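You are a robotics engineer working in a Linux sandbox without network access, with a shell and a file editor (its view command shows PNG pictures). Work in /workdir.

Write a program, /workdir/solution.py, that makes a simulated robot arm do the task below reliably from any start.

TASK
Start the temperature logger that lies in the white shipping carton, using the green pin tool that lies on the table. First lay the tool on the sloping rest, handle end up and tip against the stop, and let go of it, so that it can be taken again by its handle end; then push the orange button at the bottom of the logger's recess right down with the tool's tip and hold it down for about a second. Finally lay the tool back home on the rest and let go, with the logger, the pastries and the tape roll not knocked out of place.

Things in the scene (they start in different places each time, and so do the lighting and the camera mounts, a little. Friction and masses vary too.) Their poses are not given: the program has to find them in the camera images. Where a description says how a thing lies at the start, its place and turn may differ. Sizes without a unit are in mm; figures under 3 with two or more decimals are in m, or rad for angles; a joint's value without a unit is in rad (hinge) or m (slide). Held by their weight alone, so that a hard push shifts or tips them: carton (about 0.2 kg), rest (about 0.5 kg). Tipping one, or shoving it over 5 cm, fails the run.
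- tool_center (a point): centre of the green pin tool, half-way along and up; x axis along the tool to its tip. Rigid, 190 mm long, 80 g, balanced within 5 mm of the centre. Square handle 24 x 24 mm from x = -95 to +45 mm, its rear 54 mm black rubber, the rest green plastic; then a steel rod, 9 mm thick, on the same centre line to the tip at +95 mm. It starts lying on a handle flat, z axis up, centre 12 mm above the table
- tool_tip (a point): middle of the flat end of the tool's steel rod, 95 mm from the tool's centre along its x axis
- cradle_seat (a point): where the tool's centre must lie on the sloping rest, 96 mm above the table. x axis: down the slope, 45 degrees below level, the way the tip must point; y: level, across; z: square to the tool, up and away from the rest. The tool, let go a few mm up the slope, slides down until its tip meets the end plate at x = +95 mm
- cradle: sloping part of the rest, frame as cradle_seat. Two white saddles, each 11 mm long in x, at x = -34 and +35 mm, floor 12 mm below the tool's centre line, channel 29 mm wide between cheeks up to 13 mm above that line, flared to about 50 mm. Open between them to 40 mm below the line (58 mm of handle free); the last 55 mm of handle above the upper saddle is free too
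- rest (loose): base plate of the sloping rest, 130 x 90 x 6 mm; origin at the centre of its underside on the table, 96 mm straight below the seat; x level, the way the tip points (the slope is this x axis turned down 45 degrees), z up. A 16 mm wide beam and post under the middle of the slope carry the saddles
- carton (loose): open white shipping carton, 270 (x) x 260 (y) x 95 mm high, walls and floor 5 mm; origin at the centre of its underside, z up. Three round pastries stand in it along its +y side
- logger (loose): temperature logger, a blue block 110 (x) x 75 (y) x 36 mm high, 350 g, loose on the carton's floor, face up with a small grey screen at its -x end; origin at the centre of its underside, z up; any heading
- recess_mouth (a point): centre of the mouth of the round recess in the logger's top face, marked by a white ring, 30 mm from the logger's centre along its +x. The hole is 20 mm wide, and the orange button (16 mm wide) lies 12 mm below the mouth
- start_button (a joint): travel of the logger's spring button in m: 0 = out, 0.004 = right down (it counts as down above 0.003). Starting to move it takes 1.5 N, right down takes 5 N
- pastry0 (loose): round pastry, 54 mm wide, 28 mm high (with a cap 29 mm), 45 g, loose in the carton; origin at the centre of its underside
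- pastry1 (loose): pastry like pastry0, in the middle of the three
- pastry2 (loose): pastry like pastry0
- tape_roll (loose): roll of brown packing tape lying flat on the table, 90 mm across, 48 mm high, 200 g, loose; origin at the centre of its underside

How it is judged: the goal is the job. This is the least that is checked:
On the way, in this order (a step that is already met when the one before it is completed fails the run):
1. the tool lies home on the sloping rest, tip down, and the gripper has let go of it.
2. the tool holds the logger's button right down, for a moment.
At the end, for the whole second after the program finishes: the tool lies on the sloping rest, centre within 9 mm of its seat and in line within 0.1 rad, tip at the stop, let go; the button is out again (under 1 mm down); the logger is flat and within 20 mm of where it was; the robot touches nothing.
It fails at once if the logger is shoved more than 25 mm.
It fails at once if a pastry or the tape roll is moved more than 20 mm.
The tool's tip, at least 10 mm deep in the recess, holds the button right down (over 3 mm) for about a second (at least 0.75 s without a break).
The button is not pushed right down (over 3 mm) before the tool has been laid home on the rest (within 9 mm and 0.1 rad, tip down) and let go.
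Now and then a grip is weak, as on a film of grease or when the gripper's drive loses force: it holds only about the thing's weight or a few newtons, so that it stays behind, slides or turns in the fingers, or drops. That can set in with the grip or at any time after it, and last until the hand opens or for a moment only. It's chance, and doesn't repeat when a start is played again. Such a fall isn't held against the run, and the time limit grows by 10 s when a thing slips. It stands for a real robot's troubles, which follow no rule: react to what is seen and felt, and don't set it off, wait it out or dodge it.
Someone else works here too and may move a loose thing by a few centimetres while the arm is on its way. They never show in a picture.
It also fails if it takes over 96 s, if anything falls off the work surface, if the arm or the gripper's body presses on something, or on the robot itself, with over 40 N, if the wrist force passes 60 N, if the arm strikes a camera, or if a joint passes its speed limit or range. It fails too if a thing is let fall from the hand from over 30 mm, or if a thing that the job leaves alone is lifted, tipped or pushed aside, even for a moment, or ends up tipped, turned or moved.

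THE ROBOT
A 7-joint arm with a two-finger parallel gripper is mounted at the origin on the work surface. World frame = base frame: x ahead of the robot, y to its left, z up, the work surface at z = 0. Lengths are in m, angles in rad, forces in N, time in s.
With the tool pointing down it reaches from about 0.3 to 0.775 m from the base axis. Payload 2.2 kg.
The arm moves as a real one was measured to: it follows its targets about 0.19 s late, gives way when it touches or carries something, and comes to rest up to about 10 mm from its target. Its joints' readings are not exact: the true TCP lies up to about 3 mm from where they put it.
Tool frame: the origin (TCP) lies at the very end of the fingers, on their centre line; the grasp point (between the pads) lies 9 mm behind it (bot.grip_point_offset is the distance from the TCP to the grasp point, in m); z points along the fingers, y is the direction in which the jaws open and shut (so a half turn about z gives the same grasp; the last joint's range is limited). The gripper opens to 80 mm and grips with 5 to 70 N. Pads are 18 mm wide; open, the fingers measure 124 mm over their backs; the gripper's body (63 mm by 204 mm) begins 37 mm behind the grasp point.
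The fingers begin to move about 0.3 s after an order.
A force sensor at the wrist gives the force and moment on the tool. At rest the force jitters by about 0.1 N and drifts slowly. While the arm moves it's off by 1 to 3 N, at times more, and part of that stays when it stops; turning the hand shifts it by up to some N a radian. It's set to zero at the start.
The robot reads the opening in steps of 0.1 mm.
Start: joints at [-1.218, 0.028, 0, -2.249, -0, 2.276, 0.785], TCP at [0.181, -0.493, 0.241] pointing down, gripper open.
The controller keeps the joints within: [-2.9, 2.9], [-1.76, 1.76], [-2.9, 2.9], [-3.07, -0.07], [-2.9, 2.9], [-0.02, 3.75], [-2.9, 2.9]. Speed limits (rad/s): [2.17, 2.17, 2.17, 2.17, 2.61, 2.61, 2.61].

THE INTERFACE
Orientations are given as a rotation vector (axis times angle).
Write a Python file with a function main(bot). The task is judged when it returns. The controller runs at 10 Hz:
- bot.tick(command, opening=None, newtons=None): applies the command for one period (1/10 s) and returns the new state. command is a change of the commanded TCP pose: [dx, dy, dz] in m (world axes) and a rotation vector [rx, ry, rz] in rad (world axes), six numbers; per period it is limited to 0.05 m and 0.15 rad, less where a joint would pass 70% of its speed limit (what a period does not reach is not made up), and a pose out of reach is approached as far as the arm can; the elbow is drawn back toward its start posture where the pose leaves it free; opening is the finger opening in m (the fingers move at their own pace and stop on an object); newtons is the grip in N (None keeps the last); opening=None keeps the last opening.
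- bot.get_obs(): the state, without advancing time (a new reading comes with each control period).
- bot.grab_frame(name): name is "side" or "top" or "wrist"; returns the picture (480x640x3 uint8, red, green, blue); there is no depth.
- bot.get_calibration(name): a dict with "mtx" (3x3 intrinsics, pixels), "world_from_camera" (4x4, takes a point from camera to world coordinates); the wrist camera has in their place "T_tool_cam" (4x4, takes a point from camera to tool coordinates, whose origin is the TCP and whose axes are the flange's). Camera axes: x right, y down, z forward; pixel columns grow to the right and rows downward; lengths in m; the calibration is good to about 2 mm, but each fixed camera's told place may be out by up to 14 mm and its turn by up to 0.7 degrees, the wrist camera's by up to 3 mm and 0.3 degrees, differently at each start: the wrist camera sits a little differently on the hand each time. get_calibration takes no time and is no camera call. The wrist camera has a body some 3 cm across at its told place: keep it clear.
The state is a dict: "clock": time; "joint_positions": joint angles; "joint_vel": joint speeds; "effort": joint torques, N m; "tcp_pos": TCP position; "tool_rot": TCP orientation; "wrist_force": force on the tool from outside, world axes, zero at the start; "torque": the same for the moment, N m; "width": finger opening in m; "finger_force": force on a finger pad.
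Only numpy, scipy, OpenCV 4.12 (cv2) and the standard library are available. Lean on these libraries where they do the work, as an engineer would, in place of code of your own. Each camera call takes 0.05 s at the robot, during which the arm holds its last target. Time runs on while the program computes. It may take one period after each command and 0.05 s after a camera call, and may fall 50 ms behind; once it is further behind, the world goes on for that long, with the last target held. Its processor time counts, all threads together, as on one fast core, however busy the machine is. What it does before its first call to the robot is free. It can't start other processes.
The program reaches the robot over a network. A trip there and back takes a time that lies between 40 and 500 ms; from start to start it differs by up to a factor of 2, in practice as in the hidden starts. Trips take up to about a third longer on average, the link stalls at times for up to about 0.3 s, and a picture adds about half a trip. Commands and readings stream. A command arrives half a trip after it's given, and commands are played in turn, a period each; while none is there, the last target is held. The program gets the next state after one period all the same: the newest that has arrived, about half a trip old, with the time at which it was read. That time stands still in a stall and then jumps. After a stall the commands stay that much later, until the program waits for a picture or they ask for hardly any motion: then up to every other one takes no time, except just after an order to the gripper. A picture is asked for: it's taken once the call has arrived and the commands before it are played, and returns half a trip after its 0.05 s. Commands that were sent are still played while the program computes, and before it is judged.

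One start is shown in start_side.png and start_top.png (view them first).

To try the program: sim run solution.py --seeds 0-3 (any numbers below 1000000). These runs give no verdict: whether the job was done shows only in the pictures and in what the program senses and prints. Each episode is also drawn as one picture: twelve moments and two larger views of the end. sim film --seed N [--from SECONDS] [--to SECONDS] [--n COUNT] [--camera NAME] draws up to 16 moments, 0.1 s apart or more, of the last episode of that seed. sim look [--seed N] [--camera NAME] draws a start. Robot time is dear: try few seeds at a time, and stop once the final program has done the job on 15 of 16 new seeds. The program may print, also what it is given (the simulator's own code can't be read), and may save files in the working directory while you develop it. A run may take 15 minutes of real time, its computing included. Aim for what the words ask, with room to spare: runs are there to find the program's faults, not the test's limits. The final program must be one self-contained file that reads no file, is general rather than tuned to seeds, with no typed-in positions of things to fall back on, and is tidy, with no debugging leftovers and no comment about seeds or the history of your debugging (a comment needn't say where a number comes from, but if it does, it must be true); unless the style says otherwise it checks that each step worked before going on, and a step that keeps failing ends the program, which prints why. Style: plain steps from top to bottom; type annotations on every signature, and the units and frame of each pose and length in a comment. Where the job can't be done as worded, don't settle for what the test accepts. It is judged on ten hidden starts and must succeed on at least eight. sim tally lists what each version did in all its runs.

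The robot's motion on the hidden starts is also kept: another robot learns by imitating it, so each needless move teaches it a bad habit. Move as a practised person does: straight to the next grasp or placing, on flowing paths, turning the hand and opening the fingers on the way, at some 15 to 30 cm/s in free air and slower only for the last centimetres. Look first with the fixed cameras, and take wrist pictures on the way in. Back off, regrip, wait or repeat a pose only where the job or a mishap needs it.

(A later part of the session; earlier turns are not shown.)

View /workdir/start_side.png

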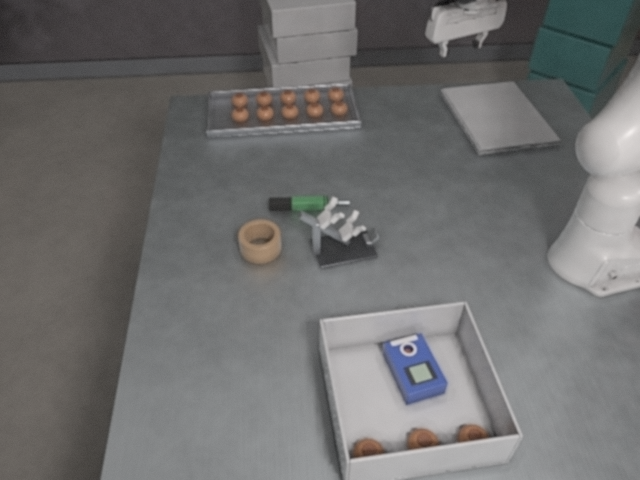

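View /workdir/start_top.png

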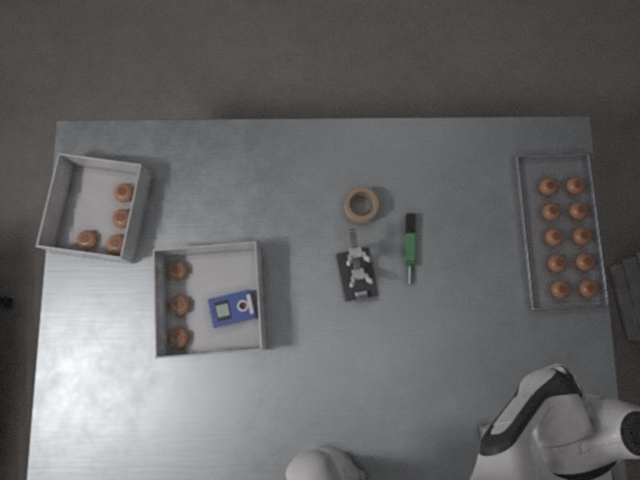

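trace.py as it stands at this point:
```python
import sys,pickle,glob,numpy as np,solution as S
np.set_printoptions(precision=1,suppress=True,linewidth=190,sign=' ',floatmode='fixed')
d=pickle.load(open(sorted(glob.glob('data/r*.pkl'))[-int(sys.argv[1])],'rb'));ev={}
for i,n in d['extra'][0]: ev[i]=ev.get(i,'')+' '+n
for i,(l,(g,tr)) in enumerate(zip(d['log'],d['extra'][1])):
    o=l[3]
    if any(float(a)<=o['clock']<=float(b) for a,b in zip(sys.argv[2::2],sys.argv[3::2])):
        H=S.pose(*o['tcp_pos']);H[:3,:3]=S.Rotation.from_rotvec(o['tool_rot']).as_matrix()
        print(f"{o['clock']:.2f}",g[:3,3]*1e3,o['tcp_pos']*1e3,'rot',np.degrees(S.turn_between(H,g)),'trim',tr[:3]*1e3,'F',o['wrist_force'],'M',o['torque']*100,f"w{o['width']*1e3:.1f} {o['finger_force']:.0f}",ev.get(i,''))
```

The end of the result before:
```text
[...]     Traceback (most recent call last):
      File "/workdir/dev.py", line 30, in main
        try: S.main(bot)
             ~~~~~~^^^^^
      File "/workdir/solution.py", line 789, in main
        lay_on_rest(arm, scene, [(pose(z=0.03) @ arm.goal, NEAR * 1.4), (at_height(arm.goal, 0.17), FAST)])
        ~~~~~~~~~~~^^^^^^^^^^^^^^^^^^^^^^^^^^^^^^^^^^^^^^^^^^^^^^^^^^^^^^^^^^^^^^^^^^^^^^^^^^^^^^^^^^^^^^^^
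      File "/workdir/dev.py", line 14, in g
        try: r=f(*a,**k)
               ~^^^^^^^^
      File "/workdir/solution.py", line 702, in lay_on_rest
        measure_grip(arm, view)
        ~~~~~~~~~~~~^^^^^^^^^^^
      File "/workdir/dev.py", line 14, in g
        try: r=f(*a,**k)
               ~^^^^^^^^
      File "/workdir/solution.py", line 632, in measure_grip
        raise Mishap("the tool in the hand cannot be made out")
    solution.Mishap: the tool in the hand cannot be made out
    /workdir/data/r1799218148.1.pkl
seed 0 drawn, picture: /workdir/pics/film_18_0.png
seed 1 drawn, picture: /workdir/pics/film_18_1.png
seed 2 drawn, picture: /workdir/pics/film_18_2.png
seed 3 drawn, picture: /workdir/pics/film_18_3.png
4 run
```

```bash
cd /workdir; wc solution.py; python3 - <<'E'
import pickle,dbg
F=[]
for f,i in [('8159.5',[-2,-1]),('8147.7',[0,1]),('8148.1',[0,1]),('8159.5',[-3])]:
    d=pickle.load(open(f'data/r179921{f}.pkl','rb'));F+=[d['extra'][2][k] for k in i]
dbg.sheet('pics/a.png',F)
E
python3 trace.py 2 5 7.6 27.3 31 | cut -c1-150
```

View /workdir/pics/a.png

```text
  796  5042 39229 solution.py
5.03 [ 671.6 -216.9  103.5] [ 672.6 -219.2  100.4] rot [ 0.2  0.2  0.3] trim [ 2.0 -7.4 -2.7] F [ 0.5 -0.9 -0.6] M [ 23.9 -72.1   2.0] w60.1 0 
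5.13 [ 669.0 -218.5   99.7] [ 673.5 -219.8  101.9] rot [ 0.2  0.4  0.4] trim [ 1.9 -6.8 -1.8] F [-0.3 -0.9 -0.6] M [ 23.6 -71.2   1.3] w60.1 0 
5.23 [ 664.1 -221.6   92.3] [ 673.7 -220.2  102.2] rot [ 0.1  0.5  0.3] trim [ 1.6 -6.1 -1.1] F [ 0.3 -0.9  0.1] M [ 25.8 -69.9   1.0] w60.1 0 
5.33 [ 657.3 -225.7   82.2] [ 672.9 -221.0  101.3] rot [ 0.0  0.4  0.3] trim [ 1.2 -5.4 -0.9] F [ 0.5 -0.4 -0.3] M [ 24.8 -70.2   0.8] w60.1 0 
5.43 [ 650.1 -230.1   71.3] [ 669.0 -223.2   95.8] rot [-0.3 -0.2  0.3] trim [ 0.6 -4.7 -0.8] F [ 0.3 -0.4  0.3] M [ 24.3 -68.4  -0.0] w60.1 0 
5.53 [ 643.6 -233.8   60.9] [ 664.7 -227.3   85.0] rot [-0.6 -0.4 -0.1] trim [ 0.1 -4.0 -0.7] F [ 0.9 -0.7  0.9] M [ 24.1 -73.8   1.2] w60.1 0 
5.64 [ 638.0 -236.8   51.3] [ 658.1 -233.2   70.7] rot [-0.9 -0.6 -0.3] trim [-0.9 -3.2 -0.4] F [-0.7 -0.7 -0.4] M [ 22.3 -74.6   1.3] w60.1 0 
5.72 [ 633.2 -239.1   42.2] [ 653.0 -237.0   61.1] rot [-1.0 -0.6 -0.3] trim [-2.2 -2.4  0.2] F [ 0.9 -2.2  0.3] M [ 21.1 -76.0   3.4] w60.1 0 
5.83 [ 628.7 -241.2   33.8] [ 644.9 -241.2   48.3] rot [-1.1 -0.7 -0.3] trim [-3.4 -1.7  0.7] F [ 0.8 -1.6 -0.9] M [ 21.8 -73.9   2.7] w60.1 0 
5.93 [ 624.9 -242.9   26.4] [ 638.5 -243.1   39.5] rot [-1.0 -0.7 -0.3] trim [-4.6 -0.9  1.2] F [ 1.4 -0.4  0.4] M [ 20.8 -73.5   2.1] w60.1 0 
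6.03 [ 622.0 -244.3   20.9] [ 632.6 -243.8   32.0] rot [-0.9 -0.6 -0.3] trim [-5.7 -0.1  1.8] F [ 0.4 -0.6 -0.2] M [ 23.4 -73.1   0.1] w60.1 0 
6.13 [ 619.9 -245.2   16.9] [ 627.3 -243.9   25.6] rot [-0.7 -0.6 -0.3] trim [-6.6  0.5  2.2] F [-0.4 -0.8 -0.5] M [ 22.9 -73.0   1.4] w60.1 0 
6.22 [ 618.3 -245.9   13.9] [ 622.9 -243.7   20.7] rot [-0.5 -0.6 -0.2] trim [-7.1  0.7  2.4] F [-0.4 -1.6 -0.3] M [ 23.2 -73.2   2.1] w60.1 0 
6.33 [ 617.0 -246.6   11.4] [ 618.7 -243.6   16.3] rot [-0.3 -0.5 -0.2] trim [-7.3  0.6  2.5] F [-0.4 -0.9  0.1] M [ 25.4 -72.8   0.7] w60.1 0 
6.43 [ 616.1 -247.0    9.5] [ 615.7 -243.6   13.6] rot [-0.2 -0.4 -0.2] trim [-7.0  0.3  2.6] F [-0.3 -0.6 -0.5] M [ 25.3 -71.2   0.6] w60.1 0 
6.53 [ 615.6 -247.2    8.5] [ 613.6 -243.7   11.7] rot [-0.1 -0.3 -0.1] trim [-6.4 -0.3  2.7] F [-0.3 -1.1 -0.1] M [ 24.8 -71.4   0.9] w60.1 0 
6.63 [ 615.4 -247.3    8.3] [ 612.2 -244.0   10.4] rot [ 0.0 -0.2 -0.1] trim [-5.7 -0.9  2.6] F [-0.0 -0.4 -0.3] M [ 25.8 -71.5   1.2] w60.1 0 
6.72 [ 615.4 -247.3    8.3] [ 611.5 -244.3    9.6] rot [ 0.0 -0.2 -0.1] trim [-4.8 -1.5  2.4] F [ 0.5 -0.4 -0.1] M [ 25.4 -72.1   0.9] w60.1 0  close
6.83 [ 615.4 -247.3    8.3] [ 611.4 -244.7    9.3] rot [ 0.0 -0.1 -0.0] trim [-3.9 -2.2  2.2] F [ 0.0 -0.4 -0.2] M [ 25.4 -70.8   0.4] w60.1 0 
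6.92 [ 615.4 -247.3    8.3] [ 611.6 -244.9    9.4] rot [ 0.0 -0.0 -0.0] trim [-3.0 -2.7  1.9] F [-0.1 -0.4 -0.2] M [ 25.6 -71.4  -0.1] w60.1 0 
7.03 [ 615.4 -247.3    8.3] [ 611.7 -245.0    9.4] rot [-0.0  0.0 -0.0] trim [-2.2 -3.3  1.7] F [ 0.2 -0.4 -0.4] M [ 26.3 -71.0  -0.2] w58.9 0 
7.13 [ 615.4 -247.3    8.3] [ 611.8 -245.0    9.4] rot [-0.0  0.0 -0.0] trim [-1.4 -3.8  1.5] F [-0.0 -0.3 -0.4] M [ 25.6 -71.3   0.7] w49.9 0 
7.23 [ 615.4 -247.3    8.3] [ 611.7 -245.1    9.3] rot [ 0.0  0.0 -0.0] trim [-0.6 -4.3  1.2] F [ 0.2 -0.1 -0.3] M [ 26.5 -71.7   0.9] w40.2 0 
7.33 [ 615.4 -247.3    8.3] [ 611.6 -245.3    9.3] rot [ 0.0 -0.0 -0.0] trim [-0.6 -4.3  1.2] F [ 0.2 -0.4 -0.5] M [ 25.1 -70.8   0.8] w30.2 0 
7.43 [ 615.4 -247.3    8.3] [ 611.7 -245.6    9.4] rot [ 0.0  0.0 -0.0] trim [-0.6 -4.3  1.2] F [ 0.5 -0.5 -0.9] M [ 25.1 -79.2   3.7] w23.7 50 
7.53 [ 615.4 -247.3    8.3] [ 611.6 -245.7    9.4] rot [ 0.1  0.0  0.0] trim [-0.6 -4.3  1.2] F [ 0.4 -0.4 -1.1] M [ 27.4 -77.6   1.3] w23.7 50 
27.78 [ 438.2 -171.5  192.1] [ 430.2 -166.5  194.5] rot [-1.8 -0.9 -0.4] trim [-41.2   8.0   8.8] F [ 0.1 -0.4 -0.6] M [ -7.1 -52.7   1.2] w23.5 50  m
27.88 [ 442.2 -172.5  189.0] [ 430.8 -166.7  194.9] rot [-1.6 -1.0 -0.2] trim [-39.7   7.0   8.4] F [-0.3 -1.1 -0.7] M [ -6.8 -48.4   1.4] w23.5 50 
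27.98 [ 449.6 -174.2  183.1] [ 432.5 -167.0  195.1] rot [-1.3 -1.2  0.1] trim [-38.3   6.0   8.0] F [-0.3 -0.9 -0.8] M [ -6.1 -48.0   0.3] w23.5 50 
28.09 [ 458.8 -175.8  175.4] [ 436.7 -168.1  193.8] rot [-0.8 -1.2  0.3] trim [-37.3   5.1   7.5] F [ 0.7 -0.5 -0.6] M [ -4.6 -45.9   0.8] w23.5 50 
28.18 [ 468.0 -176.7  167.3] [ 442.8 -170.1  190.7] rot [-0.3 -1.0  0.3] trim [-37.2   4.4   7.3] F [-0.4 -0.7 -1.0] M [ -4.4 -45.9   1.3] w23.5 50 
28.28 [ 475.7 -176.8  160.0] [ 451.0 -172.9  184.8] rot [ 0.3 -0.6  0.2] trim [-37.5   4.0   7.1] F [-0.7 -0.7 -0.4] M [ -3.2 -47.2   0.4] w23.5 50 
28.38 [ 481.8 -176.5  153.9] [ 459.1 -175.3  177.0] rot [ 0.7 -0.5 -0.0] trim [-37.8   3.7   6.7] F [ 1.0 -0.7 -0.4] M [ -2.7 -49.6   1.9] w23.5 50 
28.42 [ 486.3 -176.3  149.4] [ 461.6 -175.9  174.3] rot [ 0.8 -0.5 -0.1] trim [-38.0   3.8   6.4] F [-1.1 -1.1  0.3] M [ -2.4 -48.8   1.0] w23.5 50 
28.42 [ 489.5 -176.2  146.3] [ 461.6 -175.9  174.3] rot [ 0.8 -0.5 -0.1] trim [-38.2   3.9   6.2] F [-1.1 -1.1  0.3] M [ -2.4 -48.8   1.0] w23.5 50 
28.67 [ 492.0 -176.0  143.8] [ 477.3 -178.6  155.6] rot [ 1.4 -0.8 -0.8] trim [-38.2   3.9   6.2] F [ 1.0 -0.8 -0.9] M [  2.8 -54.5   1.5] w23.5 50 
28.78 [ 494.4 -175.9  141.4] [ 480.8 -179.3  150.7] rot [ 1.5 -1.1 -0.9] trim [-37.9   4.4   6.5] F [-0.1 -0.9 -0.7] M [  1.9 -52.4   1.6] w23.5 50 
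28.87 [ 496.6 -175.8  139.2] [ 482.3 -179.5  149.1] rot [ 1.5 -1.1 -0.9] trim [-37.5   5.0   7.0] F [-0.7 -0.1 -0.6] M [ 12.9 -33.4  -7.2] w23.5 50 
28.98 [ 498.2 -175.8  137.6] [ 484.2 -179.1  147.9] rot [ 1.3 -1.1 -0.8] trim [-37.0   5.7   7.5] F [ 0.1 -0.2 -0.4] M [ 13.0 -31.1  -5.3] w23.5 50 
29.08 [ 499.0 -175.7  136.8] [ 486.2 -178.5  146.6] rot [ 1.2 -1.1 -0.8] trim [-36.6   6.3   7.8] F [-0.3 -0.1  0.0] M [ 13.1 -29.9  -6.2] w23.5 50 
29.18 [ 499.3 -175.7  136.6] [ 488.6 -177.7  145.0] rot [ 0.9 -0.9 -0.6] trim [-35.9   6.8   7.7] F [-0.4 -0.5 -0.3] M [ 15.2 -26.9  -6.5] w23.5 50 
29.28 [ 499.3 -175.7  136.6] [ 491.0 -176.7  143.3] rot [ 0.7 -0.7 -0.5] trim [-35.1   7.2   7.5] F [-1.1 -0.3 -0.5] M [ 16.9 -29.0  -6.5] w23.5 50  s
29.38 [ 499.3 -175.7  136.6] [ 493.0 -176.4  142.3] rot [ 0.4 -0.6 -0.3] trim [-34.4   7.3   7.1] F [-1.0 -0.8  1.4] M [-3.2 -4.4 -1.3] w23.5 50 
29.48 [ 499.3 -175.7  136.6] [ 494.4 -176.6  142.4] rot [ 0.2 -0.4 -0.0] trim [-33.6   7.5   6.4] F [-0.6 -0.4  0.6] M [ -2.9 -10.1  -1.2] w23.5 50 
29.58 [ 499.3 -175.7  136.6] [ 495.5 -176.8  142.5] rot [ 0.0 -0.1  0.2] trim [-32.7   7.7   5.3] F [-1.5 -0.3  1.1] M [-6.3 -3.4 -1.3] w23.5 50 
29.68 [ 499.3 -175.7  136.6] [ 496.3 -176.8  142.5] rot [-0.2  0.1  0.4] trim [-31.9   7.9   4.1] F [-1.2 -0.7  0.9] M [-9.7 -0.7 -0.8] w23.5 50 
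29.78 [ 499.3 -175.7  136.6] [ 497.0 -176.8  142.5] rot [-0.3  0.2  0.5] trim [-31.3   8.1   2.8] F [-1.3 -0.2  1.8] M [-9.2  3.5 -1.3] w23.5 50 
29.88 [ 499.3 -175.7  136.6] [ 497.7 -176.7  142.3] rot [-0.4  0.4  0.6] trim [-30.8   8.4   1.5] F [-1.1 -0.6  1.6] M [-8.8  2.8 -1.1] w23.5 50 
29.98 [ 499.3 -175.7  136.6] [ 498.4 -176.5  141.6] rot [-0.5  0.5  0.6] trim [-30.4   8.6   0.2] F [-0.7 -0.4  1.6] M [-10.7   2.8  -0.4] w23.5 50 
30.09 [ 499.3 -175.7  136.6] [ 499.2 -176.2  140.4] rot [-0.5  0.6  0.5] trim [-30.2   8.8  -0.9] F [-1.0 -1.0  2.0] M [-9.8  1.7 -0.4] w23.5 50 
30.15 [ 499.3 -175.7  136.6] [ 499.7 -175.8  139.6] rot [-0.6  0.6  0.5] trim [-30.2   8.9  -1.7] F [-0.7 -0.7  1.2] M [ -4.8 -13.2   2.4] w23.5 50 
30.15 [ 499.3 -175.7  136.6] [ 499.7 -175.8  139.6] rot [-0.6  0.6  0.5] trim [-30.3   8.9  -2.4] F [-0.7 -0.7  1.2] M [ -4.8 -13.2   2.4] w23.5 50  o
30.38 [ 499.3 -175.7  136.6] [ 501.7 -175.2  136.4] rot [-0.6  0.5  0.4] trim [-30.3   8.9  -2.4] F [-0.1 -1.2  2.5] M [-27.4  38.8  11.8] w23.5 50 
30.48 [ 499.3 -175.7  136.6] [ 502.2 -175.1  135.9] rot [-0.7  0.5  0.3] trim [-30.3   8.9  -2.4] F [-0.4 -1.8  3.4] M [-39.7  49.2  16.1] w23.5 50 
30.58 [ 499.3 -175.7  136.6] [ 502.4 -175.1  135.6] rot [-0.7  0.5  0.3] trim [-30.3   8.9  -2.4] F [-0.4 -2.2  3.5] M [-42.6  55.8  17.9] w23.5 50 
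30.68 [ 499.3 -175.7  136.6] [ 502.6 -175.1  135.4] rot [-0.8  0.5  0.4] trim [-30.3   8.9  -2.4] F [-0.7 -2.1  4.1] M [-47.7  62.0  21.5] w23.5 50 
30.77 [ 499.3 -175.7  136.6] [ 502.9 -174.6  134.8] rot [-0.8  0.6  0.3] trim [-30.3   8.9  -2.4] F [ 0.1 -0.2  0.2] M [ -5.3 -38.8   0.1] w26.9 0 
30.88 [ 499.3 -175.7  136.6] [ 503.4 -173.2  132.6] rot [-0.9  0.5  0.2] trim [-30.3   8.9  -2.4] F [ 0.2 -0.7  0.1] M [ -6.6 -38.7   1.1] w36.8 0 
30.98 [ 498.6 -175.7  137.3] [ 503.6 -172.3  131.0] rot [-1.0  0.5  0.1] trim [-30.3   8.9  -2.4] F [-0.1 -0.8  0.1] M [ -5.5 -39.0   1.7] w45.8 0  ba
```

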